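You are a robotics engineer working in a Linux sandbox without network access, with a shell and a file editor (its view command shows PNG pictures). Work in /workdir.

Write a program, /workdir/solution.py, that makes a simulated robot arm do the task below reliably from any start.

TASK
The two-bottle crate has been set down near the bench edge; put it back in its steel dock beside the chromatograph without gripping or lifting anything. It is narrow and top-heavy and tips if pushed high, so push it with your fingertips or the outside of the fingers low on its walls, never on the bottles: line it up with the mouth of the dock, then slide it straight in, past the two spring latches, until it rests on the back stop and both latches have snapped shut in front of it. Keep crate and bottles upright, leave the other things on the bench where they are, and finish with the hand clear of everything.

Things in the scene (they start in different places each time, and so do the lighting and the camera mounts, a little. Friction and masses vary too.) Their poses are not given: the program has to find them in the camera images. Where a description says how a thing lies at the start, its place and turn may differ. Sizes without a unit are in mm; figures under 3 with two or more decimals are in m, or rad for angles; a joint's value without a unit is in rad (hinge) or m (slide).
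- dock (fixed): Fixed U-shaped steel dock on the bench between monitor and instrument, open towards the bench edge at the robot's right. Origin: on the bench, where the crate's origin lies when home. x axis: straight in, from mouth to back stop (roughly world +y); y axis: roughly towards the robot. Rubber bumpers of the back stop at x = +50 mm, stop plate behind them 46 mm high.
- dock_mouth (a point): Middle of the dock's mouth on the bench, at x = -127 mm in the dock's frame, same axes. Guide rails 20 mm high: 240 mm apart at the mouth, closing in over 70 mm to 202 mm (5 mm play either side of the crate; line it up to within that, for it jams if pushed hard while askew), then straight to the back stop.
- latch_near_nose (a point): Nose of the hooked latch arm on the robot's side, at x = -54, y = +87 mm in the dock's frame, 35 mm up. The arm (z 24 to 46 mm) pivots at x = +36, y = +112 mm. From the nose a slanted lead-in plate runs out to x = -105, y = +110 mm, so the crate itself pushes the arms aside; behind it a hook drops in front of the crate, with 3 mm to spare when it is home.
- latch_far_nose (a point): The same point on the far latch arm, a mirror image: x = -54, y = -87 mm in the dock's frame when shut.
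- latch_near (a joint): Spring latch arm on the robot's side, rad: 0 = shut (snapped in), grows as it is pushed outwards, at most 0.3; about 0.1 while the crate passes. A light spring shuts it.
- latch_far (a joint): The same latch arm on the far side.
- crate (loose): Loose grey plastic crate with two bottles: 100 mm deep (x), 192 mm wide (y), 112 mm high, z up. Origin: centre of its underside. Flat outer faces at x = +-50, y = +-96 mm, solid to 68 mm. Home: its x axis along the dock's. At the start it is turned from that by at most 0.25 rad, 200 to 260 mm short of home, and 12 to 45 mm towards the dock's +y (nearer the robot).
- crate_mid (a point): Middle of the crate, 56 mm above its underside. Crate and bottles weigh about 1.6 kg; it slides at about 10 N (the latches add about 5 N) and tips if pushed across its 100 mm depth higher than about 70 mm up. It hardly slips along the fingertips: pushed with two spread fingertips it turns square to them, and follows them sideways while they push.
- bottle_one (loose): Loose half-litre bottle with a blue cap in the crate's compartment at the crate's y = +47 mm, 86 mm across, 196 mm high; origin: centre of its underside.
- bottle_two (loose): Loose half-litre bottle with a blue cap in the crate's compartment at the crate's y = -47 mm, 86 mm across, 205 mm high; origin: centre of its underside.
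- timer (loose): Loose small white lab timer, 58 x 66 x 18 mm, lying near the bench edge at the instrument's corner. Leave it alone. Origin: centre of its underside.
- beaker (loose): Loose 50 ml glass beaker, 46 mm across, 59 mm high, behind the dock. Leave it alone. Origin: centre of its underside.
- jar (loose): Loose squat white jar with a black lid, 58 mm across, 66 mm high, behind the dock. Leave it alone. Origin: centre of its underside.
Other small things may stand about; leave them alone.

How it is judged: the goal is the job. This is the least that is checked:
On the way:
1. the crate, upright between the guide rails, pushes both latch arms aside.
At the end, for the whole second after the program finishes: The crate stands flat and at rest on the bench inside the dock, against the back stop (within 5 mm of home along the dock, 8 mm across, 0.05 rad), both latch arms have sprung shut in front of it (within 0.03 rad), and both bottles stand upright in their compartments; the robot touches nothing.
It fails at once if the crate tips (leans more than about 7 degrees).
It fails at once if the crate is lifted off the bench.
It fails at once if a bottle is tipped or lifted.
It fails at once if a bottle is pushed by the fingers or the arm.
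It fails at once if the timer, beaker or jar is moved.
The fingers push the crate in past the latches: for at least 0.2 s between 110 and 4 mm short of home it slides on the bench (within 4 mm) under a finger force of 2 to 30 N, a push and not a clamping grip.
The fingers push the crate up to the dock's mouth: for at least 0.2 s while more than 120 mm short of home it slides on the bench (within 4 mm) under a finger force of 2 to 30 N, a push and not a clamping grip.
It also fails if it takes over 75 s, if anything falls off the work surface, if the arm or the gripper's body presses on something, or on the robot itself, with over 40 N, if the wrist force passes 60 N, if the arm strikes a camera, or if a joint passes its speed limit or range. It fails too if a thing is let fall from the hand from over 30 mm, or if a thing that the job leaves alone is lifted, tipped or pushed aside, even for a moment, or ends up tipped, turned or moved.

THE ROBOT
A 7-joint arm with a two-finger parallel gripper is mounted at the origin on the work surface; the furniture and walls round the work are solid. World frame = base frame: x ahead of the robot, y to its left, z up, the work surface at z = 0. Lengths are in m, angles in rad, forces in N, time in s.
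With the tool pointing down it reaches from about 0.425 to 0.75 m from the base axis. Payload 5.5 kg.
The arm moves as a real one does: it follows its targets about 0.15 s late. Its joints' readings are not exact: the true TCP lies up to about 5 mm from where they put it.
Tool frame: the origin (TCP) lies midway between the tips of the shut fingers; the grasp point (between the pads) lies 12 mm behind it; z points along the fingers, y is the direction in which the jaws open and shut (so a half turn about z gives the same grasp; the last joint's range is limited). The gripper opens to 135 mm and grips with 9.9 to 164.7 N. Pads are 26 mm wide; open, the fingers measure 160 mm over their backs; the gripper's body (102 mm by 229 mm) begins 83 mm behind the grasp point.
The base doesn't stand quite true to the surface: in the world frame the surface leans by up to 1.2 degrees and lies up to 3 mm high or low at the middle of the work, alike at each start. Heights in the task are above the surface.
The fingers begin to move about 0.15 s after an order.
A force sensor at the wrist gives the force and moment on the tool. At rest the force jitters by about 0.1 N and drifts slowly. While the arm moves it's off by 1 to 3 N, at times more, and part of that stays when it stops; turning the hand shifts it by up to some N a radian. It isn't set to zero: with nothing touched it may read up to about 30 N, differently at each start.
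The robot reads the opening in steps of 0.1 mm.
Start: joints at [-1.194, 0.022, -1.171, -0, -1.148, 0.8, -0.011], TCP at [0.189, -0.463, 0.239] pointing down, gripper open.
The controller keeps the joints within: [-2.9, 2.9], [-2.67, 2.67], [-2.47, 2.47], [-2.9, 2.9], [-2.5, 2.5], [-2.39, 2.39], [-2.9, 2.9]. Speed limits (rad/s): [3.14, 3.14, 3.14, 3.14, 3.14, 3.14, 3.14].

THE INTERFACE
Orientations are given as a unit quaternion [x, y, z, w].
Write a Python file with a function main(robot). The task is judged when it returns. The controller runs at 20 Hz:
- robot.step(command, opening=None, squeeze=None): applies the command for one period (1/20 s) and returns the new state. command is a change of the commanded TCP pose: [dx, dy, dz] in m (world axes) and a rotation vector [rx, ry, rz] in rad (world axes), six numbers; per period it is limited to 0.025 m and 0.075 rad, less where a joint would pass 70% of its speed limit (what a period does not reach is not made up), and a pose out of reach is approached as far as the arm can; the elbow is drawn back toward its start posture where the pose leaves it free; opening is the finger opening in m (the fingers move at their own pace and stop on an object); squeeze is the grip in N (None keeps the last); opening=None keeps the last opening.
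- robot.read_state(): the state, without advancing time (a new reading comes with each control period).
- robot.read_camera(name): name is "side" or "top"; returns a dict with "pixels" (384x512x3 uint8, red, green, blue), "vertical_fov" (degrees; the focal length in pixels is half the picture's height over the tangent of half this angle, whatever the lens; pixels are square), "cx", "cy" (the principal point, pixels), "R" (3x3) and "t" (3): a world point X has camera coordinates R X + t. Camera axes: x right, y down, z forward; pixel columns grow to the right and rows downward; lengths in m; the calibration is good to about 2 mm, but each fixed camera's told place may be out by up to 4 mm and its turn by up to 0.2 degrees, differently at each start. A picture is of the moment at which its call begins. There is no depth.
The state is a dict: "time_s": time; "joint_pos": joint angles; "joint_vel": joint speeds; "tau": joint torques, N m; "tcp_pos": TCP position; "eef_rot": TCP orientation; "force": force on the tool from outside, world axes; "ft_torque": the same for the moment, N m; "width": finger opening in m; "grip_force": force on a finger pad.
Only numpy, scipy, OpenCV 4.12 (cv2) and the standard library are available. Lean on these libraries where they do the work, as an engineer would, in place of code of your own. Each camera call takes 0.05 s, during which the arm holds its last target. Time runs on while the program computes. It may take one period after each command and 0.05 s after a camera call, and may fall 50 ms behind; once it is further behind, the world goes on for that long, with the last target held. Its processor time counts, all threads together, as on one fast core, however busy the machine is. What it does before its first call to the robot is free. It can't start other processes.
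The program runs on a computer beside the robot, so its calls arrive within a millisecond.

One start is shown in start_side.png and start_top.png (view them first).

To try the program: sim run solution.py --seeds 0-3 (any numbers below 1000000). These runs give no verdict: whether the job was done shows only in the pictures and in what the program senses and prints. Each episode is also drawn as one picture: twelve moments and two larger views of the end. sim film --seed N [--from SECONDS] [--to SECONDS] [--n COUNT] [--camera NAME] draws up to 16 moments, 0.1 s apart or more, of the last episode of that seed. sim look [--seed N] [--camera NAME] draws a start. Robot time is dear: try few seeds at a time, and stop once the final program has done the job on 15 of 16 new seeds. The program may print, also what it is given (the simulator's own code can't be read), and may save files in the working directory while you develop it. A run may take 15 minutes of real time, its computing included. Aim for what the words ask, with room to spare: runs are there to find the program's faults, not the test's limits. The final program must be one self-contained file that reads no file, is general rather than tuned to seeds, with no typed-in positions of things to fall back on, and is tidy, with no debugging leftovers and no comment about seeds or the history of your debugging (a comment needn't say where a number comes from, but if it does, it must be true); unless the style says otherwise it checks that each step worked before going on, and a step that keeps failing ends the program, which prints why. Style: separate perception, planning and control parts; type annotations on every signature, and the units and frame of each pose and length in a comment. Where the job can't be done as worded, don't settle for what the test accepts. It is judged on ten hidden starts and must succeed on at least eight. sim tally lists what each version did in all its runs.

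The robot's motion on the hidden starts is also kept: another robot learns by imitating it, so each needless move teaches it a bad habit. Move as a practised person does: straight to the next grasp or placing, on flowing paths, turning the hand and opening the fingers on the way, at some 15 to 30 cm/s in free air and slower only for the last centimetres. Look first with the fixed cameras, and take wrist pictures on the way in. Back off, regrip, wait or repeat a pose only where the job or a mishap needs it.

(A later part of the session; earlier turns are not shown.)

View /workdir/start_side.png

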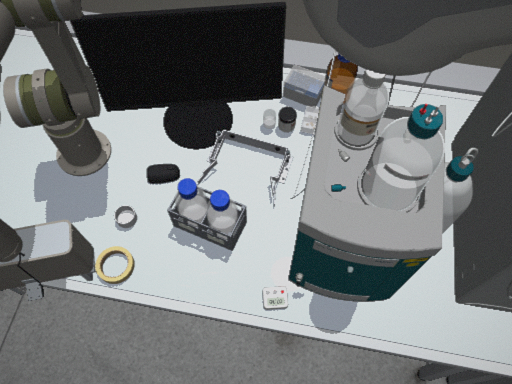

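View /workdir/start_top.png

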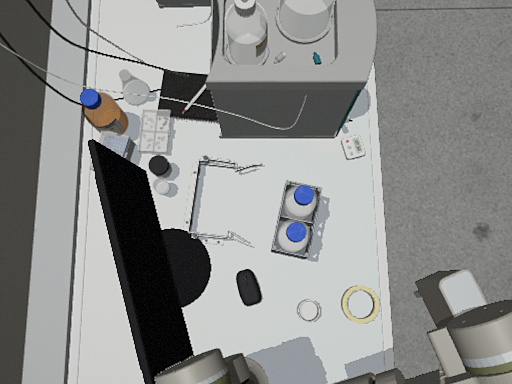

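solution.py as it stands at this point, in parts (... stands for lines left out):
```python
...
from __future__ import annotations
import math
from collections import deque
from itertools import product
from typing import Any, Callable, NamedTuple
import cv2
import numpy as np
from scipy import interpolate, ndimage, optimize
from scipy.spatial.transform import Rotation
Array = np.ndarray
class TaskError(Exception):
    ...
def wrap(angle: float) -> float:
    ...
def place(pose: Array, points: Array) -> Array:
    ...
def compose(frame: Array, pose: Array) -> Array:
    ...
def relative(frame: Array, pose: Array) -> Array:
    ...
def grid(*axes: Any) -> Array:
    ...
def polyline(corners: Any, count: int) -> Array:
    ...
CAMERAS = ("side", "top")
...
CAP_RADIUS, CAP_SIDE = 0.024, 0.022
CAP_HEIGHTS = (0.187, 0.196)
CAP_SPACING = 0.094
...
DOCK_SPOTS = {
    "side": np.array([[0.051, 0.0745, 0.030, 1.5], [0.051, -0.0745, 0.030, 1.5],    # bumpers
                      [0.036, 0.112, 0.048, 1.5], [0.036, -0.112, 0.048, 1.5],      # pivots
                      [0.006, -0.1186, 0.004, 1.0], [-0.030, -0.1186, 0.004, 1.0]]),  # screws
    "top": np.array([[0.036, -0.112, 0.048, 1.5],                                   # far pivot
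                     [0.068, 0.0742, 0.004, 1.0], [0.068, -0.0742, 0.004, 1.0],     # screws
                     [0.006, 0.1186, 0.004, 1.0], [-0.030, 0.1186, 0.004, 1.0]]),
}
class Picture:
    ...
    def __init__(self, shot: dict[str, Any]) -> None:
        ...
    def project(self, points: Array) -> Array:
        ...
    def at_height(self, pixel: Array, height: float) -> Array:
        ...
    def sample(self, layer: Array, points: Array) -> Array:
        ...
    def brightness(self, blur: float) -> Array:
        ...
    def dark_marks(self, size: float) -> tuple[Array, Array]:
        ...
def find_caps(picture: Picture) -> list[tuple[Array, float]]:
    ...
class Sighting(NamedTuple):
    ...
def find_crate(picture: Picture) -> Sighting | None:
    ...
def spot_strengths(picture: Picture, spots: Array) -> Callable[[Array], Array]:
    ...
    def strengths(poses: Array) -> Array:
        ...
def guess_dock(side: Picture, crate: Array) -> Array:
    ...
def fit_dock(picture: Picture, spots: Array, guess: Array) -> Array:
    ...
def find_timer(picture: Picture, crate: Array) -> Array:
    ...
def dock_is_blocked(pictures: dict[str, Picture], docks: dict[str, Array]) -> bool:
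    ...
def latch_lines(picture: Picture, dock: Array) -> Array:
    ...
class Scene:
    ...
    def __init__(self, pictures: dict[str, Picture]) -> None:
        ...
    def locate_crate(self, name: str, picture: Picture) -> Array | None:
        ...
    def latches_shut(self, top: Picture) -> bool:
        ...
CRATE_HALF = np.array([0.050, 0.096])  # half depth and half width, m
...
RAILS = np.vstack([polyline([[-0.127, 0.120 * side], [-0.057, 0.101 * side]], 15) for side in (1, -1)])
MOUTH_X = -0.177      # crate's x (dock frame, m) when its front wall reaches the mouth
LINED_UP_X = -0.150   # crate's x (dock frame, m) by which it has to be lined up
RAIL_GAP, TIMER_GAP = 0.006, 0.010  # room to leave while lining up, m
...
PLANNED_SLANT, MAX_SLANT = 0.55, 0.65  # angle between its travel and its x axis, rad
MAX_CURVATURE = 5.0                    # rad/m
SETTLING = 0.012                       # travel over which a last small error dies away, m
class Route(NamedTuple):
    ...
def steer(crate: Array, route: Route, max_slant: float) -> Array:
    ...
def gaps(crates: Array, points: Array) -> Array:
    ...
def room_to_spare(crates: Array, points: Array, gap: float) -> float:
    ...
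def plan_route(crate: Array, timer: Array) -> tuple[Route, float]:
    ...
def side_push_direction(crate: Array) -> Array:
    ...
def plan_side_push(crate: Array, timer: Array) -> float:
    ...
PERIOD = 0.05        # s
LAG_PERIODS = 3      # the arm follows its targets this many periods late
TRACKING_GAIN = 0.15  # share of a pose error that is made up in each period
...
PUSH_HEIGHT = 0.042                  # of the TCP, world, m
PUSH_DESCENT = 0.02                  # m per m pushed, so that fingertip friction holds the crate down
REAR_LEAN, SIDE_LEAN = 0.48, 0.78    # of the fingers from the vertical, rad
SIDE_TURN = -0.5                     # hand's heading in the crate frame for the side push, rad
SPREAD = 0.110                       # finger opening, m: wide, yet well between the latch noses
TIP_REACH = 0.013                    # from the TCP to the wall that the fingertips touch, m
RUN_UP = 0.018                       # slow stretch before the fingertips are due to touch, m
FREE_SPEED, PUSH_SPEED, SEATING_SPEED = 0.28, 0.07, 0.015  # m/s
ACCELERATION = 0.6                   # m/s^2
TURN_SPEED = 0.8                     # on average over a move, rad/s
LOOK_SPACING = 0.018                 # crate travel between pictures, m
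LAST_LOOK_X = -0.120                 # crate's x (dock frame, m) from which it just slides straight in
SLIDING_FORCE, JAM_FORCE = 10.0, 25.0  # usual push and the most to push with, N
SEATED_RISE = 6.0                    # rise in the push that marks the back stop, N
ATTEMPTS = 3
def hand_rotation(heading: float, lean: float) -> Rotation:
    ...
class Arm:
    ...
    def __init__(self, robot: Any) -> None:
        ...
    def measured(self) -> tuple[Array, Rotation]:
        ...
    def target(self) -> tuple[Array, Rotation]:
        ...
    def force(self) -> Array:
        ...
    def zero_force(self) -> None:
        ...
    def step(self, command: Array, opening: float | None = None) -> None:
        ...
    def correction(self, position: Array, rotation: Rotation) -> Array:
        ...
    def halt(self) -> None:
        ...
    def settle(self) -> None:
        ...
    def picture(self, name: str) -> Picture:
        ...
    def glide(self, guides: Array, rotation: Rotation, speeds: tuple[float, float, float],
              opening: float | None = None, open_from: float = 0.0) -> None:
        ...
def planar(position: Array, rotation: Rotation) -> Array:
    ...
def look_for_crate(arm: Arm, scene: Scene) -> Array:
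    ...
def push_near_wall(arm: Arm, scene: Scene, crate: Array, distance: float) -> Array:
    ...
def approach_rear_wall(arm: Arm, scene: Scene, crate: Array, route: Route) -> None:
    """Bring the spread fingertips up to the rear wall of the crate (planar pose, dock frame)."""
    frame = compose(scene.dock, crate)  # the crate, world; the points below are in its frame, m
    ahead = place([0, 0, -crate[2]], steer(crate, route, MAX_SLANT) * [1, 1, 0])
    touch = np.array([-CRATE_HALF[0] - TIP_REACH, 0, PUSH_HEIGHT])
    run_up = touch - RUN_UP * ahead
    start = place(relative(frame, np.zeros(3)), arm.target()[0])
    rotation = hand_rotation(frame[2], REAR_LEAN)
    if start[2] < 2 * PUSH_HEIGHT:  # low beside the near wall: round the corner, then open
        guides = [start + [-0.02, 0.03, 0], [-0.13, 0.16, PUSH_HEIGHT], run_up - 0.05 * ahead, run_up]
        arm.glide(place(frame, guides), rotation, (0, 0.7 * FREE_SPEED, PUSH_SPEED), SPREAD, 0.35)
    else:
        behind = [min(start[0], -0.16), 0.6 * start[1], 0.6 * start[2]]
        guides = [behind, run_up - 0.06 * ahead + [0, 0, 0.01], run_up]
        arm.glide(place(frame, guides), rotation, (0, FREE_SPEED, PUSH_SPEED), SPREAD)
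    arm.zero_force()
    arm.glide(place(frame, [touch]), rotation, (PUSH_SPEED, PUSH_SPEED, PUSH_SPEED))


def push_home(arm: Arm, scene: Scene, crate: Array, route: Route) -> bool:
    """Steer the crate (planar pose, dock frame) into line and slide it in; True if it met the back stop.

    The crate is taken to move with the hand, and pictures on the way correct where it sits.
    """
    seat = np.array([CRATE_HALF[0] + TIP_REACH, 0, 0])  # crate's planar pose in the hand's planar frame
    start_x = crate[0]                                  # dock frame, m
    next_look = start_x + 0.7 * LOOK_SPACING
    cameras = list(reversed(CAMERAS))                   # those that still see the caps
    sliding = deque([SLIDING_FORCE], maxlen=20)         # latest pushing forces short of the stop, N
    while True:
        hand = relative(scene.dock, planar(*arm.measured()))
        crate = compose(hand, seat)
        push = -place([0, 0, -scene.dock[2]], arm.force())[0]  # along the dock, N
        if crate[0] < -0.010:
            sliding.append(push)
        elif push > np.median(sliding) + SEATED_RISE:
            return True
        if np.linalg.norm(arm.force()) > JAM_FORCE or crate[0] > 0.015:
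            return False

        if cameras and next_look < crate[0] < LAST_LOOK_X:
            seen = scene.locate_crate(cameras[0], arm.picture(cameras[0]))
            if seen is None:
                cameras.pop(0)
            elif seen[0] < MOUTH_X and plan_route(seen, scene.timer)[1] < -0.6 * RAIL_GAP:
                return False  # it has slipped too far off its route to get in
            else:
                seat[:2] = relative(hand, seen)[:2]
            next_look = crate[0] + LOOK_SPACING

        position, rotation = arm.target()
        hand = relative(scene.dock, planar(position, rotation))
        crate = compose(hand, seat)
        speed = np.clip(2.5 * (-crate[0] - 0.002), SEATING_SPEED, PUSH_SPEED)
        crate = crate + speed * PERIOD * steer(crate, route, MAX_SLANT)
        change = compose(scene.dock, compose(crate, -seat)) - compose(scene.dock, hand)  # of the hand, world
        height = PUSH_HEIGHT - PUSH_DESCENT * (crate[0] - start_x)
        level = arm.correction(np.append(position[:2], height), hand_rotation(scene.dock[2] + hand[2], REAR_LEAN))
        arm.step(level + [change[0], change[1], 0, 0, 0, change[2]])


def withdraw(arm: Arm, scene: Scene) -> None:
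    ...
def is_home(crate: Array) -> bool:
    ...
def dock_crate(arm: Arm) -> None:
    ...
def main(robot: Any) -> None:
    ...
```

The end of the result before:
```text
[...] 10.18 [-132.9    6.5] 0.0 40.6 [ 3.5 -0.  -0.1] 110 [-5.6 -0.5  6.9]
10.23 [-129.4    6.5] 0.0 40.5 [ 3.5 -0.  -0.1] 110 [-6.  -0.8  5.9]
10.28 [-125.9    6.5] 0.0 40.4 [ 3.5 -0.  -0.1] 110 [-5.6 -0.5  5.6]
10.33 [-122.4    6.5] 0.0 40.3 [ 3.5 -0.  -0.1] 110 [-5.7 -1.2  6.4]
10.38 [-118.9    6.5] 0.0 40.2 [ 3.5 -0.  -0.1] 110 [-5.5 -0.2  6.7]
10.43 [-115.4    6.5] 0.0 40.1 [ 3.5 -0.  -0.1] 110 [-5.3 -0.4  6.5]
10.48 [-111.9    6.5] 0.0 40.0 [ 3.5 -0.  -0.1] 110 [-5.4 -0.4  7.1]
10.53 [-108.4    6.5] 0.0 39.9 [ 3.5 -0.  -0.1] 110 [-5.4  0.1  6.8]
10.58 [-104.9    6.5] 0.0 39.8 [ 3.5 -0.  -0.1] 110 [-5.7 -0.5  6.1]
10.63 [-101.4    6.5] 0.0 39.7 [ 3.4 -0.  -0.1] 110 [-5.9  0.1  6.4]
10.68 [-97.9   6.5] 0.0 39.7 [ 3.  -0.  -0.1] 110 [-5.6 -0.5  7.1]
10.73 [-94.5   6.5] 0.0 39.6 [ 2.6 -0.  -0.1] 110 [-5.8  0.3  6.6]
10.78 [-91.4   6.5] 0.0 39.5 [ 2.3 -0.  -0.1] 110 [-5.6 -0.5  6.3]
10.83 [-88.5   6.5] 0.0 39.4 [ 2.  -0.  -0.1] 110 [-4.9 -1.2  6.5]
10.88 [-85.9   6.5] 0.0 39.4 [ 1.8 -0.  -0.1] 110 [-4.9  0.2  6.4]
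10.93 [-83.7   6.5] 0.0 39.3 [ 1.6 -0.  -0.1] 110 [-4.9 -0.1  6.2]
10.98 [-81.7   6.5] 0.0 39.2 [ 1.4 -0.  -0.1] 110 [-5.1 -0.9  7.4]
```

```bash
cd /workdir; python3 - <<'E'
s=open('part2.py').read()
s=s.replace('''guides = [start + [-0.02, 0.03, 0], [-0.13, 0.16, PUSH_HEIGHT], run_up - 0.05 * ahead, run_up]''','''guides = [start + [0, 0.06, 0], [-0.15, 0.16, PUSH_HEIGHT], run_up - 0.05 * ahead, run_up]''')
s=s.replace("SPREAD, 0.35)","SPREAD, 0.4)")
s=s.replace('''    seat = np.array([CRATE_HALF[0] + TIP_REACH, 0, 0])  # crate's planar pose in the hand's planar frame
    start_x = crate[0]                                  # dock frame, m
''','''    # The crate's planar pose in the hand's planar frame; it turns square to the fingertips.
    seat = relative(relative(scene.dock, planar(*arm.target())), crate) * [1, 1, 0]
    start_x = crate[0]                                  # dock frame, m
''')
open('part2.py','w').write(s)
E
cat part1.py part2.py > solution.py; cat solution.py dbg.py > dev.py; python3 off.py solution | grep -E "side" | cut -c1-120; rm runs/*; sim run dev.py --seeds 13; sim run dev.py --seeds 11;  sim run dev.py --seeds 17; sim run dev.py --seeds 8-9
```

```text
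[-0.1, -0.15, -0.2, 0.045, -0.25] 5.0 [ 0.019  0.027  0.039  0.037 -0.702] [ 0.004  0.02   0.017 -0.702] 0.06 side 0.039
[-0.1, -0.15, -0.2, 0.045, 0.25] 4.55 [ 0.017  0.024  0.038  0.034 -0.789] [ 0.004  0.02   0.017 -0.789] 0.058 side 0.03
[-0.1, 0.15, -0.2, 0.045, -0.25] 4.75 [ 0.019  0.027  0.039  0.037 -0.81 ] [ 0.004  0.02   0.017 -0.81 ] 0.059 side 0.03
[-0.1, 0.15, -0.2, 0.045, 0.25] 4.4 [ 0.017  0.024  0.038  0.034 -0.886] [ 0.004  0.02   0.017 -0.886] 0.058 side 0.039 
[0.11, -0.15, -0.2, 0.045, -0.25] 5.3 [ 0.019  0.027  0.039  0.037 -0.548] [ 0.004  0.02   0.017 -0.548] 0.054 side 0.03
[0.11, -0.15, -0.2, 0.045, 0.25] 4.9 [ 0.017  0.024  0.038  0.034 -0.651] [ 0.004  0.02   0.017 -0.651] 0.049 side 0.039
[0.11, 0.15, -0.2, 0.045, -0.25] 5.05 [ 0.019  0.027  0.039  0.037 -0.672] [ 0.004  0.02   0.017 -0.672] 0.052 side 0.03
[0.11, 0.15, -0.2, 0.045, 0.25] 4.85 [ 0.017  0.024  0.038  0.034 -0.763] [ 0.004  0.02   0.017 -0.763] 0.042 side 0.039
retry side push from behind
seed 13: ran (11.49 s, 0.09 s of it while the program computed)
  peaks (forces smoothed over 0.04 s; joint_speed as a share of its limit): {'wrist_N': 18.51, 'joint_speed': 0.24}
  printed:
    plan [-0.2035  0.0429  0.1545] side 0.037 [-0.2535 -0.165  -0.0091] timer [inf]
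    latch [0.0292 0.0965] [0.031  0.0983]
    The crate is on the back stop and both latches are shut.
    s:-203,5.1,0.205 t:-185,0.7,0.126 t:-166,1.0,0.041 t:-148,0.3,0.001 t:-129,-0.2,0.005 s:1,0.9,-0.006
    log 4128
seed 13 drawn, picture: /workdir/pics/film_28_13.png
1 run
seed 11: ran (8.93 s, 0.08 s of it while the program computed)
  peaks (forces smoothed over 0.04 s; joint_speed as a share of its limit): {'wrist_N': 18.94, 'joint_speed': 0.23}
  printed:
    plan [-0.2006  0.0296  0.0069] side 0.0 [-0.2506 -0.177   0.0015] timer [inf]
    latch [0.0603 0.167 ] [0.0765 0.1733]
    The crate is on the back stop and both latches are shut.
    t:-184,20.7,0.010 t:-167,10.7,0.009 t:-148,2.6,0.007 t:-129,-1.0,0.006 s:1,0.4,0.006
    log 6210
seed 11 drawn, picture: /workdir/pics/film_29_11.png
1 run
seed 17: ran (1.57 s, 0.07 s of it while the program computed)
  peaks (forces smoothed over 0.04 s; joint_speed as a share of its limit): {'wrist_N': 0.04, 'joint_speed': 0.0}
  printed:
    Stopped: something stands inside the dock, and the crate would have to push it away.
    
    log 5794
1 run
seed 8: ran (9.74 s, 0.09 s of it while the program computed)
  peaks (forces smoothed over 0.04 s; joint_speed as a share of its limit): {'wrist_N': 15.26, 'joint_speed': 0.28}
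  printed:
    plan [-0.2515  0.0264 -0.1164] side 0.0 [-0.3015 -0.177   0.0049] timer [0.0555]
    latch [0.1494 0.1422] [0.1645 0.1465]
    The crate is on the back stop and both latches are shut.
    t:-239,21.9,-0.091 t:-218,14.3,-0.059 t:-198,7.5,-0.026 t:-179,2.7,0.000 t:-159,1.8,0.004 t:-140,-0.2,0.003 s:1,-1.3,-0.004
    log 8958
seed 9: ran (10.09 s, 0.09 s of it while the program computed)
  peaks (forces smoothed over 0.04 s; joint_speed as a share of its limit): {'wrist_N': 17.9, 'joint_speed': 0.21}
  printed:
    plan [-0.2562  0.0239 -0.22  ] side 0.0 [-0.3062 -0.177   0.0049] timer [0.081]
    latch [0.0766 0.2143] [0.0799 0.2205]
    The crate is on the back stop and both latches are shut.
    t:-238,18.1,-0.180 t:-221,11.8,-0.131 t:-201,8.8,-0.068 t:-180,3.4,-0.012 t:-162,1.2,0.005 t:-143,1.4,0.006 t:-123,-1.7,-0.001 s:0,-0.4,0.002
    log 5347
seed 8 drawn, picture: /workdir/pics/film_32_8.png
seed 9 drawn, picture: /workdir/pics/film_32_9.png
2 run
```

View /workdir/pics/film_32_9.png

```bash
cd /workdir; cat solution.py; awk 'length>115' solution.py
```

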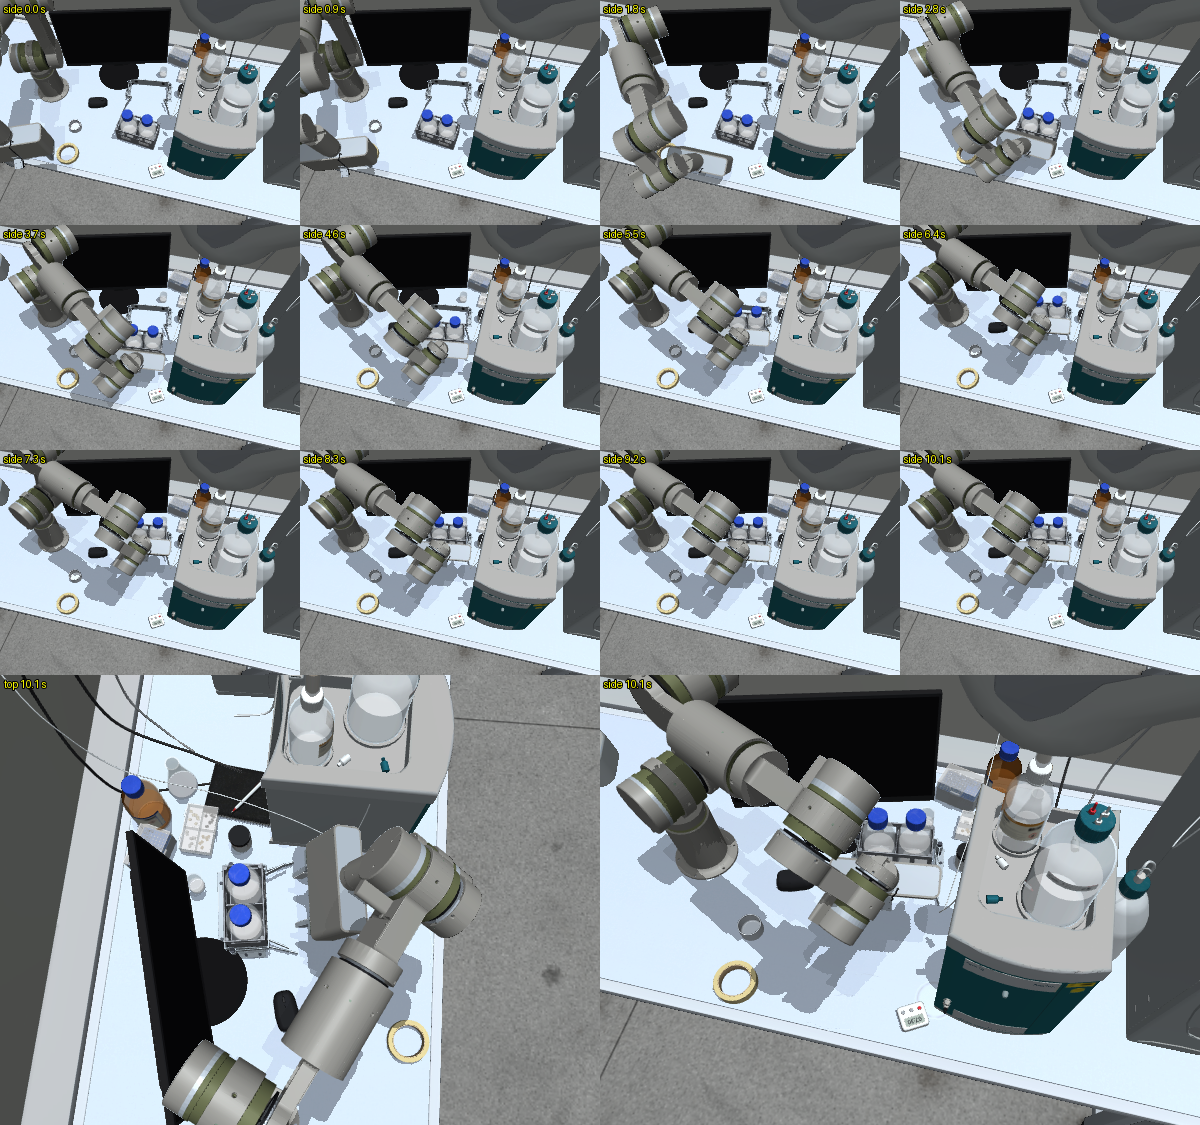

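```text
"""Push the two-bottle crate back into its dock with two spread fingertips.

Units are m, rad, N and s throughout. Frames:
  world  the robot's base frame, z up.
  dock   origin where the crate's origin lies when home, x straight in, y towards the robot.
  crate  origin at the centre of its underside, x through its depth, y along its width.
A planar pose is an array (x, y, yaw) in the frame that its comment names.
"""
from __future__ import annotations

import math
from collections import deque
from itertools import product
from typing import Any, Callable, NamedTuple

import cv2
import numpy as np
from scipy import interpolate, ndimage, optimize
from scipy.spatial.transform import Rotation

Array = np.ndarray


class TaskError(Exception):
    """A step failed and the job cannot go on."""


# ---------------------------------------------------------------- planar geometry

def wrap(angle: float) -> float:
    """The same angle (rad) within +-pi."""
    return (angle + np.pi) % (2 * np.pi) - np.pi


def place(pose: Array, points: Array) -> Array:
    """Points (..., 2 or more; m) given in a pose's own frame, in its parent frame.

    Columns after x and y pass unchanged. Poses (..., 3) broadcast against the points.
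    """
    pose, points = np.asarray(pose, float), np.asarray(points, float)
    cos, sin = np.cos(pose[..., 2]), np.sin(pose[..., 2])
    x = pose[..., 0] + cos * points[..., 0] - sin * points[..., 1]
    y = pose[..., 1] + sin * points[..., 0] + cos * points[..., 1]
    rest = [np.broadcast_to(points[..., k], x.shape) for k in range(2, points.shape[-1])]
    return np.stack([x, y, *rest], axis=-1)


def compose(frame: Array, pose: Array) -> Array:
    """A planar pose given in `frame`, in that frame's parent."""
    return np.append(place(frame, pose[:2]), frame[2] + pose[2])


def relative(frame: Array, pose: Array) -> Array:
    """A planar pose as seen from `frame`; both are given in the same parent frame."""
    return np.append(place([0, 0, -frame[2]], pose[:2] - frame[:2]), wrap(pose[2] - frame[2]))


def grid(*axes: Any) -> Array:
    """All combinations (n, len(axes)) of the values on the axes."""
    return np.stack(np.meshgrid(*axes), axis=-1).reshape(-1, len(axes))


def polyline(corners: Any, count: int) -> Array:
    """Points along the straight pieces between corners, `count` to a piece."""
    return np.concatenate([np.linspace(a, b, count) for a, b in zip(corners[:-1], corners[1:])])


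# ---------------------------------------------------------------- perception

CAMERAS = ("side", "top")

# Blue caps, m: radius, side height, heights of their middles above the bench
# (bottle one, bottle two) and distance apart.
CAP_RADIUS, CAP_SIDE = 0.024, 0.022
CAP_HEIGHTS = (0.187, 0.196)
CAP_SPACING = 0.094

# Dark spots on the dock that each camera sees: x, y, z in the dock frame (m), size (pixels).
DOCK_SPOTS = {
    "side": np.array([[0.051, 0.0745, 0.030, 1.5], [0.051, -0.0745, 0.030, 1.5],    # bumpers
                      [0.036, 0.112, 0.048, 1.5], [0.036, -0.112, 0.048, 1.5],      # pivots
                      [0.006, -0.1186, 0.004, 1.0], [-0.030, -0.1186, 0.004, 1.0]]),  # screws
    "top": np.array([[0.036, -0.112, 0.048, 1.5],                                   # far pivot
                     [0.068, 0.0742, 0.004, 1.0], [0.068, -0.0742, 0.004, 1.0],     # screws
                     [0.006, 0.1186, 0.004, 1.0], [-0.030, 0.1186, 0.004, 1.0]]),
}


class Picture:
    """One camera picture with its calibration."""

    def __init__(self, shot: dict[str, Any]) -> None:
        self.rgb = shot["pixels"].astype(np.float32)
        self.focal = self.rgb.shape[0] / 2 / np.tan(np.radians(shot["vertical_fov"]) / 2)  # pixels
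        self.centre = np.array([shot["cx"], shot["cy"]])                                   # pixels
        self.rot, self.shift = np.asarray(shot["R"]), np.asarray(shot["t"])
        self.eye = -self.rot.T @ self.shift                                                # world, m

    def project(self, points: Array) -> Array:
        """Pixels (..., 2; column, row) of world points (..., 3; m)."""
        local = points @ self.rot.T + self.shift
        return self.focal * local[..., :2] / local[..., 2:] + self.centre

    def at_height(self, pixel: Array, height: float) -> Array:
        """World point (m) at a height (m) that is seen at a pixel."""
        ray = np.append((pixel - self.centre) / self.focal, 1.0) @ self.rot
        return self.eye + ray * (height - self.eye[2]) / ray[2]

    def sample(self, layer: Array, points: Array) -> Array:
        """Values of an image layer, slightly smoothed, where world points (..., 3; m) are seen."""
        pixels = self.project(points)
        return ndimage.map_coordinates(layer, [pixels[..., 1], pixels[..., 0]], order=2, prefilter=False)

    def brightness(self, blur: float) -> Array:
        """Log brightness, blurred by `blur` pixels; its contrasts hardly depend on the lighting."""
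        return cv2.GaussianBlur(np.log(self.rgb.mean(axis=2) + 5), (0, 0), blur)

    def dark_marks(self, size: float) -> tuple[Array, Array]:
        """Layers that respond to dark spots and to dark lines of about `size` pixels."""
        grey = self.brightness(size)
        xx, yy = cv2.Sobel(grey, -1, 2, 0, ksize=1), cv2.Sobel(grey, -1, 0, 2, ksize=1)
        mean, spread = (xx + yy) / 2, np.hypot((xx - yy) / 2, cv2.Sobel(grey, -1, 1, 1) / 4)
        return (mean - spread).clip(0) * size ** 2, (mean + spread).clip(0) * size ** 2


def find_caps(picture: Picture) -> list[tuple[Array, float]]:
    """Centre (pixels) of each blue patch, and its area as a share of a whole cap's."""
    rest, blue = np.maximum(picture.rgb[..., 0], picture.rgb[..., 1]), picture.rgb[..., 2]
    blueness = (blue - rest) / (blue + rest + 20)
    labels, _ = ndimage.label(blueness > 0.15)
    caps = []
    for index, box in enumerate(ndimage.find_objects(labels), start=1):
        if (labels[box] == index).sum() < 100:
            continue
        box = tuple(slice(max(side.start - 3, 0), side.stop + 3) for side in box)
        patch = labels[box] == index
        full = np.median(blueness[box][patch])
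        cover = ((blueness[box] / full - 0.3) / 0.4).clip(0, 1) * ndimage.binary_dilation(patch)
        pixel = np.array(ndimage.center_of_mass(cover))[::-1] + [box[1].start, box[0].start]
        sight = picture.at_height(pixel, np.mean(CAP_HEIGHTS)) - picture.eye
        distance = np.linalg.norm(sight)
        outline = (np.pi * CAP_RADIUS ** 2 * abs(sight[2])
                   + 2 * CAP_RADIUS * CAP_SIDE * np.hypot(*sight[:2])) / distance      # m^2
        depth = sight @ picture.rot[2]
        caps.append((pixel, cover.sum() / (outline * picture.focal ** 2 * distance / depth ** 3)))
    return caps


class Sighting(NamedTuple):
    pose: Array    # planar pose of the crate, world
    shares: Array  # area of each cap, as a share of a whole cap's


def find_crate(picture: Picture) -> Sighting | None:
    """The crate, found by its bottles' caps; None unless both are in view."""
    caps = [cap for cap in find_caps(picture) if abs(cap[1] - 1) < 0.25]
    for (pixel_one, share_one), (pixel_two, share_two) in product(caps, caps):
        one = picture.at_height(pixel_one, CAP_HEIGHTS[0])[:2]
        two = picture.at_height(pixel_two, CAP_HEIGHTS[1])[:2]
        across = one - two  # along the crate's y axis, which points towards the robot
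        if across[0] < 0 and abs(np.linalg.norm(across) - CAP_SPACING) < 0.008:
            return Sighting(np.append((one + two) / 2, np.arctan2(-across[0], across[1])),
                            np.array([share_one, share_two]))
    return None


def spot_strengths(picture: Picture, spots: Array) -> Callable[[Array], Array]:
    """A function from dock poses (..., 3; world) to how well each of the spots shows there."""
    layers = {size: np.sqrt(picture.dark_marks(size)[0]) for size in set(spots[:, 3])}

    def strengths(poses: Array) -> Array:
        return np.stack([picture.sample(layers[spot[3]], place(poses, spot[:3]))
                         for spot in spots], axis=-1)
    return strengths


def guess_dock(side: Picture, crate: Array) -> Array:
    """Rough planar pose of the dock (world), from its dark stop plate in the side picture.

    The search covers the region ahead of the crate (planar pose, world) that the task allows.
    """
    starts = grid(np.arange(-0.270, -0.185, 0.005), np.arange(0.002, 0.060, 0.005),
                  np.arange(-0.28, 0.285, 0.02))                 # crate poses in the dock frame
    yaws = crate[2] - starts[:, 2]
    turned = place(np.column_stack([0 * yaws, 0 * yaws, yaws]), starts[:, :2])
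    poses = np.column_stack([crate[:2] - turned, yaws])
    plate = grid([0.054], np.linspace(-0.09, 0.09, 5), [0.030])  # dock frame
    grey = side.brightness(0.8)
    contrast = (side.sample(grey, place(poses[:, None], plate + [0.018, 0, 0]))
                - side.sample(grey, place(poses[:, None], plate))).clip(-0.5, 0.5)
    spots = spot_strengths(side, DOCK_SPOTS["side"])(poses)
    return poses[np.argmax(contrast.mean(axis=1) + 2 * spots.mean(axis=1))]


def fit_dock(picture: Picture, spots: Array, guess: Array) -> Array:
    """Planar pose of the dock (world) near a guess that best matches its dark spots."""
    strengths = spot_strengths(picture, spots)
    shifts = np.arange(-0.008, 0.0081, 0.001)
    poses = guess + grid(shifts, shifts, np.arange(-0.03, 0.031, 0.01))
    best = poses[np.argmax(strengths(poses).sum(axis=1))]
    scale = np.array([0.001, 0.001, 0.01])
    fit = optimize.minimize(
        lambda step: -strengths((best + step * scale)[None]).sum(), np.zeros(3), method="Nelder-Mead",
        options={"initial_simplex": np.vstack([np.zeros(3), np.eye(3) / 2]), "xatol": 0.05, "fatol": 0.01})
    pose = best + fit.x * scale
    if np.median(strengths(pose[None])) < 0.2:
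        raise TaskError("the dock is not to be seen in front of the crate")
    return pose


def find_timer(picture: Picture, crate: Array) -> Array:
    """Points (n, 2; world, m) round the timer; none if it is not beside the crate's far wall.

    The red button gives its place, the dark display and the two grey buttons give its turn.
    """
    rgb = picture.rgb
    redness = (rgb[..., 0] - np.maximum(rgb[..., 1], rgb[..., 2])) / (rgb.mean(axis=2) + 20)
    region = place(crate, grid(np.arange(-0.15, 0.20, 0.002), np.arange(-0.25, -0.05, 0.002), [0.018]))
    red = picture.sample(redness, region)
    if red.max() < 0.25:
        return np.empty((0, 2))
    poses = grid(*region[np.argmax(red), :2, None], np.arange(0, 2 * np.pi, 0.04))
    # In the timer's plane, m, measured from the red button; x runs along the row of buttons.
    dark = np.vstack([grid([-0.038, -0.020, -0.002], [-0.020, -0.030], [0.018]),
                      grid([-0.040, -0.020], [0.0], [0.018])])
    pale = grid([-0.030, -0.010], [0.008, -0.008], [0.018])
    edge = [[0.013, 0.014], [-0.053, 0.014], [-0.053, -0.044], [0.013, -0.044], [0.013, 0.014]]
    grey = picture.brightness(0.7)
    contrast = (picture.sample(grey, place(poses[:, None], pale)).min(axis=1)
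                - np.median(picture.sample(grey, place(poses[:, None], dark)), axis=1))
    return place(poses[np.argmax(contrast)], polyline(edge, 8))


def dock_is_blocked(pictures: dict[str, Picture], docks: dict[str, Array]) -> bool:
    """Whether something stands in the dock, given its planar pose (world) in each picture.

    The bare bench, shadows and all, looks alike from both cameras; a standing thing does not.
    """
    cell = 0.003  # m
    x, y = np.meshgrid(np.arange(-0.045, 0.031, cell), np.arange(-0.069, 0.070, cell))
    floor = np.stack([x, y, 0 * x], axis=-1)  # dock frame
    side, top = (pictures[name].sample(pictures[name].brightness(0.7), place(docks[name], floor))
                 for name in CAMERAS)
    unlike = ndimage.binary_erosion(abs(side - top - np.median(side - top)) > 0.05, np.ones((3, 3)))
    return bool(unlike.sum() * cell ** 2 > 0.017 ** 2)


def latch_lines(picture: Picture, dock: Array) -> Array:
    """How well each latch's lead-in plate (near, far) shows where it lies when shut.

    `dock` is the dock's planar pose (world) in this picture. Only the stretch of the plate that
    overhangs its guide rail is used.
    """
    lines = picture.dark_marks(1.0)[1]
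    plates = [np.linspace([-0.066, 0.0925 * side, 0.035], [-0.084, 0.1005 * side, 0.035], 10)
              for side in (1, -1)]  # dock frame, m
    return picture.sample(lines, place(dock, plates)).mean(axis=1)


class Scene:
    """What the fixed cameras tell of the dock, the crate and the timer.

    Each camera measures the crate against the dock as that same camera sees it, so that
    errors in the cameras' calibration all but cancel.
    """

    def __init__(self, pictures: dict[str, Picture]) -> None:
        self.first = {name: find_crate(pictures[name]) for name in CAMERAS}
        if any(sighting is None for sighting in self.first.values()):
            raise TaskError("the crate's two bottles are not to be seen")
        crates = {name: self.first[name].pose for name in CAMERAS}  # world
        side = fit_dock(pictures["side"], DOCK_SPOTS["side"], guess_dock(pictures["side"], crates["side"]))
        top = fit_dock(pictures["top"], DOCK_SPOTS["top"],
                       compose(crates["top"], relative(crates["side"], side)))
        self.docks = {"side": side, "top": top}                     # planar poses, world
        if dock_is_blocked(pictures, self.docks):
            raise TaskError("something stands inside the dock, and the crate would have to push it away")
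        self.dock = (side + top) / 2                                # planar pose, world
        seen = {name: relative(self.docks[name], crates[name]) for name in CAMERAS}
        self.crate = (seen["side"] + seen["top"]) / 2               # planar pose at the start, dock frame
        self.bias = {name: seen[name] - self.crate for name in CAMERAS}
        self.shut_latches = latch_lines(pictures["top"], top)
        timer = find_timer(pictures["side"], crates["side"])
        self.timer = place(relative(side, np.zeros(3)), timer) - self.bias["side"][:2]  # dock frame, m

    def locate_crate(self, name: str, picture: Picture) -> Array | None:
        """Planar pose of the crate (dock frame) in a new picture; None if the arm hides a cap."""
        sighting = find_crate(picture)
        if sighting is None or (sighting.shares < 0.93 * self.first[name].shares).any():
            return None
        return relative(self.docks[name], sighting.pose) - self.bias[name]

    def latches_shut(self, top: Picture) -> bool:
        """Whether both latches lie as they did at the start, in a new picture from the top camera."""
        return bool((latch_lines(top, self.docks["top"]) > 0.5 * self.shut_latches).all())


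# ---------------------------------------------------------------- planning

CRATE_HALF = np.array([0.050, 0.096])  # half depth and half width, m
< truncated lines 301-345 >
...t safe.
    """
    tried = []
    for straight, square_at in product((-0.05, 0.015, 0.03, 0.045), (MOUTH_X, -0.165, -0.155)):
        route, poses = Route(crate[0] + straight, square_at), [crate]
        while poses[-1][0] < LINED_UP_X:
            poses.append(poses[-1] + 0.002 * steer(poses[-1], route, PLANNED_SLANT))
        askew = abs(poses[-1][1]) + CRATE_HALF[0] * abs(poses[-1][2])  # at the front wall, m
        spare = min(room_to_spare(np.array(poses), RAILS, RAIL_GAP),
                    room_to_spare(np.array(poses), timer, TIMER_GAP), 0.005 - askew)
        if spare >= 0:
            return route, spare
        tried.append((route, spare))
    return max(tried, key=lambda entry: entry[1])


def side_push_direction(crate: Array) -> Array:
    """Unit step of the planar pose (dock frame) in a push on the near wall: never towards the dock."""
    course = min(crate[2], 0.0) - np.pi / 2
    return np.array([math.cos(course), math.sin(course), 0.0])


def plan_side_push(crate: Array, timer: Array) -> float:
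    """How far (m) the crate (planar pose, dock frame) must first be pushed on its near wall.

    Zero if steering from behind will do; else as nearly into line as the timer allows.
    """
    best = (plan_route(crate, timer)[1], 0.0)
    if best[0] >= 0 or crate[0] > LINED_UP_X - 0.010:  # any further in, the rail is in the way
        return 0.0
    for distance in np.arange(crate[1] - 0.006, 0.008, -0.005):
        sweep = crate + np.linspace(0, distance, 8)[:, None] * side_push_direction(crate)
        spare = min(plan_route(sweep[-1], timer)[1], room_to_spare(sweep, timer, 1.5 * TIMER_GAP))
        if spare >= 0:
            return float(distance)
        best = max(best, (spare, float(distance)))
    return best[1]


# ---------------------------------------------------------------- control

PERIOD = 0.05        # s
LAG_PERIODS = 3      # the arm follows its targets this many periods late
TRACKING_GAIN = 0.15  # share of a pose error that is made up in each period

# The hand leans back so that its body stays clear of the bottles.
PUSH_HEIGHT = 0.042                  # of the TCP, world, m
PUSH_DESCENT = 0.02                  # m per m pushed, so that fingertip friction holds the crate down
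REAR_LEAN, SIDE_LEAN = 0.48, 0.78    # of the fingers from the vertical, rad
SIDE_TURN = -0.5                     # hand's heading in the crate frame for the side push, rad
SPREAD = 0.110                       # finger opening, m: wide, yet well between the latch noses
TIP_REACH = 0.013                    # from the TCP to the wall that the fingertips touch, m
RUN_UP = 0.018                       # slow stretch before the fingertips are due to touch, m

FREE_SPEED, PUSH_SPEED, SEATING_SPEED = 0.28, 0.07, 0.015  # m/s
ACCELERATION = 0.6                   # m/s^2
TURN_SPEED = 0.8                     # on average over a move, rad/s
LOOK_SPACING = 0.018                 # crate travel between pictures, m
LAST_LOOK_X = -0.120                 # crate's x (dock frame, m) from which it just slides straight in
SLIDING_FORCE, JAM_FORCE = 10.0, 25.0  # usual push and the most to push with, N
SEATED_RISE = 6.0                    # rise in the push that marks the back stop, N
ATTEMPTS = 3


def hand_rotation(heading: float, lean: float) -> Rotation:
    """Tool orientation (world) with level jaws and the fingers leaning (rad) towards a heading (rad)."""
    return Rotation.from_euler("ZY", [heading, np.pi - lean]) * Rotation.from_euler("Z", np.pi)


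class Arm:
    """The robot, with its lag allowed for. Positions (m) and rotations are the TCP's, in the world."""

    def __init__(self, robot: Any) -> None:
        self.robot = robot
        self.state = robot.read_state()
        self.pending = deque([np.zeros(6)], maxlen=LAG_PERIODS)  # commands not yet carried out
        self.readings = deque([self.state["force"]], maxlen=6)   # latest wrist forces, N
        self.force_zero = self.state["force"]

    def measured(self) -> tuple[Array, Rotation]:
        """Where the hand is."""
        return self.state["tcp_pos"], Rotation.from_quat(self.state["eef_rot"])

    def target(self) -> tuple[Array, Rotation]:
        """Where the hand will be once it has caught up with its commands."""
        position, rotation = self.measured()
        ahead = np.sum(self.pending, axis=0)
        return position + ahead[:3], Rotation.from_rotvec(ahead[3:]) * rotation

    def force(self) -> Array:
        """Force on the hand (world, N) since the sensor was last zeroed."""
        return self.state["force"] - self.force_zero

    def zero_force(self) -> None:
        """Take the latest readings as those of a hand that touches nothing."""
        self.force_zero = np.median(self.readings, axis=0)

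    def step(self, command: Array, opening: float | None = None) -> None:
        """Move the target by (m, rotation vector in rad; world) for one period."""
        self.state = self.robot.step(command, opening=opening)
        self.pending.append(command)
        self.readings.append(self.state["force"])

    def correction(self, position: Array, rotation: Rotation) -> Array:
        """A command that draws the target gently towards a pose."""
        now, turned = self.target()
        return TRACKING_GAIN * np.append(position - now, (rotation * turned.inv()).as_rotvec())

    def halt(self) -> None:
        """Take back the commands that the arm has not yet carried out."""
        self.step(-np.sum(self.pending, axis=0))
        self.pending.extend([np.zeros(6)] * LAG_PERIODS)

    def settle(self) -> None:
        """Let the arm catch up with its target."""
        for _ in range(LAG_PERIODS):
            self.step(np.zeros(6))

    def picture(self, name: str) -> Picture:
        """Take a picture; the arm holds its target for that period."""
        shot = self.robot.read_camera(name)
        self.state = self.robot.read_state()
        self.pending.append(np.zeros(6))
        return Picture(shot)

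    def glide(self, guides: Array, rotation: Rotation, speeds: tuple[float, float, float],
              opening: float | None = None, open_from: float = 0.0) -> None:
        """Follow the Bezier curve with these control points (n, 3; world, m), turning on the way.

        `speeds` are those at the start, at most and at the end (m/s). The fingers are sent to
        `opening` (m) once the share `open_from` of the way is done.
        """
        start, first = self.target()
        curve = interpolate.BPoly(np.vstack([start, guides])[:, None], [0, 1])(np.linspace(0, 1, 200))
        arc = np.append(0, np.cumsum(np.linalg.norm(np.diff(curve, axis=0), axis=1)))  # m
        turn = (rotation * first.inv()).as_rotvec()
        cruise = min(speeds[1], TURN_SPEED * arc[-1] / max(np.linalg.norm(turn), 1e-6))  # m/s
        speed = np.minimum(np.sqrt(np.minimum(speeds[0] ** 2 + 2 * ACCELERATION * arc,
                                              speeds[2] ** 2 + 2 * ACCELERATION * (arc[-1] - arc))), cruise)
        clock = np.append(0, np.cumsum(2 * np.diff(arc) / (speed[1:] + speed[:-1])))   # s
        ticks = np.linspace(0, clock[-1], math.ceil(clock[-1] / PERIOD) + 1)
        points = interpolate.interp1d(clock, curve, axis=0)(ticks)
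        done = np.interp(ticks, clock, arc) / arc[-1]
        turns = np.outer(done * done * (3 - 2 * done), turn)
        for k in range(1, len(ticks)):
            command = np.append(points[k] - points[k - 1], turns[k] - turns[k - 1])
            command += self.correction(points[k - 1], Rotation.from_rotvec(turns[k - 1]) * first)
            self.step(command, opening if done[k] >= open_from else None)
            if np.linalg.norm(self.force()) > JAM_FORCE and self.force() @ command[:3] < 0:
                self.halt()
                raise TaskError("the hand met something that would not give way")


def planar(position: Array, rotation: Rotation) -> Array:
    """The hand's planar pose (world): the TCP's place and the heading square to the jaws."""
    jaws = rotation.as_matrix()[:, 1]
    return np.append(position[:2], math.atan2(jaws[0], -jaws[1]))


def look_for_crate(arm: Arm, scene: Scene) -> Array:
    """Planar pose of the crate (dock frame) from the first camera that sees it."""
    for name in CAMERAS:
        crate = scene.locate_crate(name, arm.picture(name))
        if crate is not None:
            return crate
    raise TaskError("neither camera sees both bottles any more")


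def push_near_wall(arm: Arm, scene: Scene, crate: Array, distance: float) -> Array:
    """Push the crate (planar pose, dock frame) sideways by a distance (m) with shut fingers.

    Returns its new planar pose.
    """
    frame = compose(scene.dock, crate)                                    # the crate, world
    ahead = place([0, 0, scene.dock[2]], side_push_direction(crate))      # unit vector, world
    touch = place(frame, [0, CRATE_HALF[1] + TIP_REACH, PUSH_HEIGHT])     # world
    rotation = hand_rotation(frame[2] + SIDE_TURN, SIDE_LEAN)
    run_up = touch - RUN_UP * ahead
    start = place(relative(frame, np.zeros(3)), arm.target()[0])          # crate frame
    beside = place(frame, [start[0], max(start[1], 0.26), 0.11 + 0.5 * (start[2] - 0.11)])
    guides = [beside, run_up - 0.07 * ahead + [0, 0, 0.05], run_up - 0.03 * ahead, run_up]
    arm.glide(np.array(guides), rotation, (0, FREE_SPEED, PUSH_SPEED), opening=0.0)
    arm.zero_force()
    arm.glide(np.array([touch + distance * ahead]), rotation, (PUSH_SPEED, PUSH_SPEED, 0))
    arm.settle()
    return look_for_crate(arm, scene)


def approach_rear_wall(arm: Arm, scene: Scene, crate: Array, route: Route) -> None:
    """Bring the spread fingertips up to the rear wall of the crate (planar pose, dock frame)."""
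    frame = compose(scene.dock, crate)  # the crate, world; the points below are in its frame, m
    ahead = place([0, 0, -crate[2]], steer(crate, route, MAX_SLANT) * [1, 1, 0])
    touch = np.array([-CRATE_HALF[0] - TIP_REACH, 0, PUSH_HEIGHT])
    run_up = touch - RUN_UP * ahead
    start = place(relative(frame, np.zeros(3)), arm.target()[0])
    rotation = hand_rotation(frame[2], REAR_LEAN)
    if start[2] < 2 * PUSH_HEIGHT:  # low beside the near wall: round the corner, then open
        guides = [start + [0, 0.06, 0], [-0.15, 0.16, PUSH_HEIGHT], run_up - 0.05 * ahead, run_up]
        arm.glide(place(frame, guides), rotation, (0, 0.7 * FREE_SPEED, PUSH_SPEED), SPREAD, 0.4)
    else:
        behind = [min(start[0], -0.16), 0.6 * start[1], 0.6 * start[2]]
        guides = [behind, run_up - 0.06 * ahead + [0, 0, 0.01], run_up]
        arm.glide(place(frame, guides), rotation, (0, FREE_SPEED, PUSH_SPEED), SPREAD)
    arm.zero_force()
    arm.glide(place(frame, [touch]), rotation, (PUSH_SPEED, PUSH_SPEED, PUSH_SPEED))


def push_home(arm: Arm, scene: Scene, crate: Array, route: Route) -> bool:
    """Steer the crate (planar pose, dock frame) into line and slide it in; True if it met the back stop.

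    The crate is taken to move with the hand, and pictures on the way correct where it sits.
    """
    # The crate's planar pose in the hand's planar frame; it turns square to the fingertips.
    seat = relative(relative(scene.dock, planar(*arm.target())), crate) * [1, 1, 0]
    start_x = crate[0]                                  # dock frame, m
    next_look = start_x + 0.7 * LOOK_SPACING
    cameras = list(reversed(CAMERAS))                   # those that still see the caps
    sliding = deque([SLIDING_FORCE], maxlen=20)         # latest pushing forces short of the stop, N
    while True:
        hand = relative(scene.dock, planar(*arm.measured()))
        crate = compose(hand, seat)
        push = -place([0, 0, -scene.dock[2]], arm.force())[0]  # along the dock, N
        if crate[0] < -0.010:
            sliding.append(push)
        elif push > np.median(sliding) + SEATED_RISE:
            return True
        if np.linalg.norm(arm.force()) > JAM_FORCE or crate[0] > 0.015:
            return False

        if cameras and next_look < crate[0] < LAST_LOOK_X:
            seen = scene.locate_crate(cameras[0], arm.picture(cameras[0]))
            if seen is None:
                cameras.pop(0)
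            elif seen[0] < MOUTH_X and plan_route(seen, scene.timer)[1] < -0.6 * RAIL_GAP:
                return False  # it has slipped too far off its route to get in
            else:
                seat[:2] = relative(hand, seen)[:2]
            next_look = crate[0] + LOOK_SPACING

        position, rotation = arm.target()
        hand = relative(scene.dock, planar(position, rotation))
        crate = compose(hand, seat)
        speed = np.clip(2.5 * (-crate[0] - 0.002), SEATING_SPEED, PUSH_SPEED)
        crate = crate + speed * PERIOD * steer(crate, route, MAX_SLANT)
        change = compose(scene.dock, compose(crate, -seat)) - compose(scene.dock, hand)  # of the hand, world
        height = PUSH_HEIGHT - PUSH_DESCENT * (crate[0] - start_x)
        level = arm.correction(np.append(position[:2], height), hand_rotation(scene.dock[2] + hand[2], REAR_LEAN))
        arm.step(level + [change[0], change[1], 0, 0, 0, change[2]])


def withdraw(arm: Arm, scene: Scene) -> None:
    """Draw the fingers straight back off the crate and up, clear of the dock."""
    position, rotation = arm.measured()
    arm.halt()
    moves = [[-0.03, 0, 0], [-0.05, 0, 0.01], [-0.07, 0, 0.07]]  # along the dock's axes, m
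    arm.glide(position + place([0, 0, scene.dock[2]], moves), rotation, (PUSH_SPEED, 0.7 * FREE_SPEED, 0))
    arm.settle()


def is_home(crate: Array) -> bool:
    """Whether a planar pose of the crate (dock frame) lies against the back stop, between the rails."""
    return bool(-0.003 < crate[0] < 0.008 and abs(crate[1]) < 0.007 and abs(crate[2]) < 0.04)


def dock_crate(arm: Arm) -> None:
    """Do the job; raises TaskError if it cannot be done."""
    scene = Scene({name: arm.picture(name) for name in CAMERAS})
    crate = scene.crate  # planar pose, dock frame
    for _ in range(ATTEMPTS):
        distance = plan_side_push(crate, scene.timer)
        if distance > 0:
            crate = push_near_wall(arm, scene, crate, distance)
        route, _ = plan_route(crate, scene.timer)
        approach_rear_wall(arm, scene, crate, route)
        seated = push_home(arm, scene, crate, route)
        withdraw(arm, scene)
        crate = look_for_crate(arm, scene)
        if not (seated and is_home(crate)):
            fault = f"the crate stopped {-1000 * crate[0]:.0f} mm short of home"
        elif not scene.latches_shut(arm.picture("top")):
            fault = "a latch has not shut"
        else:
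            return
        print(f"Not docked yet: {fault}.")
    raise TaskError(f"{fault}, after {ATTEMPTS} attempts")


def main(robot: Any) -> None:
    try:
        dock_crate(Arm(robot))
        print("The crate is on the back stop and both latches are shut.")
    except TaskError as error:
        print(f"Stopped: {error}.")
```

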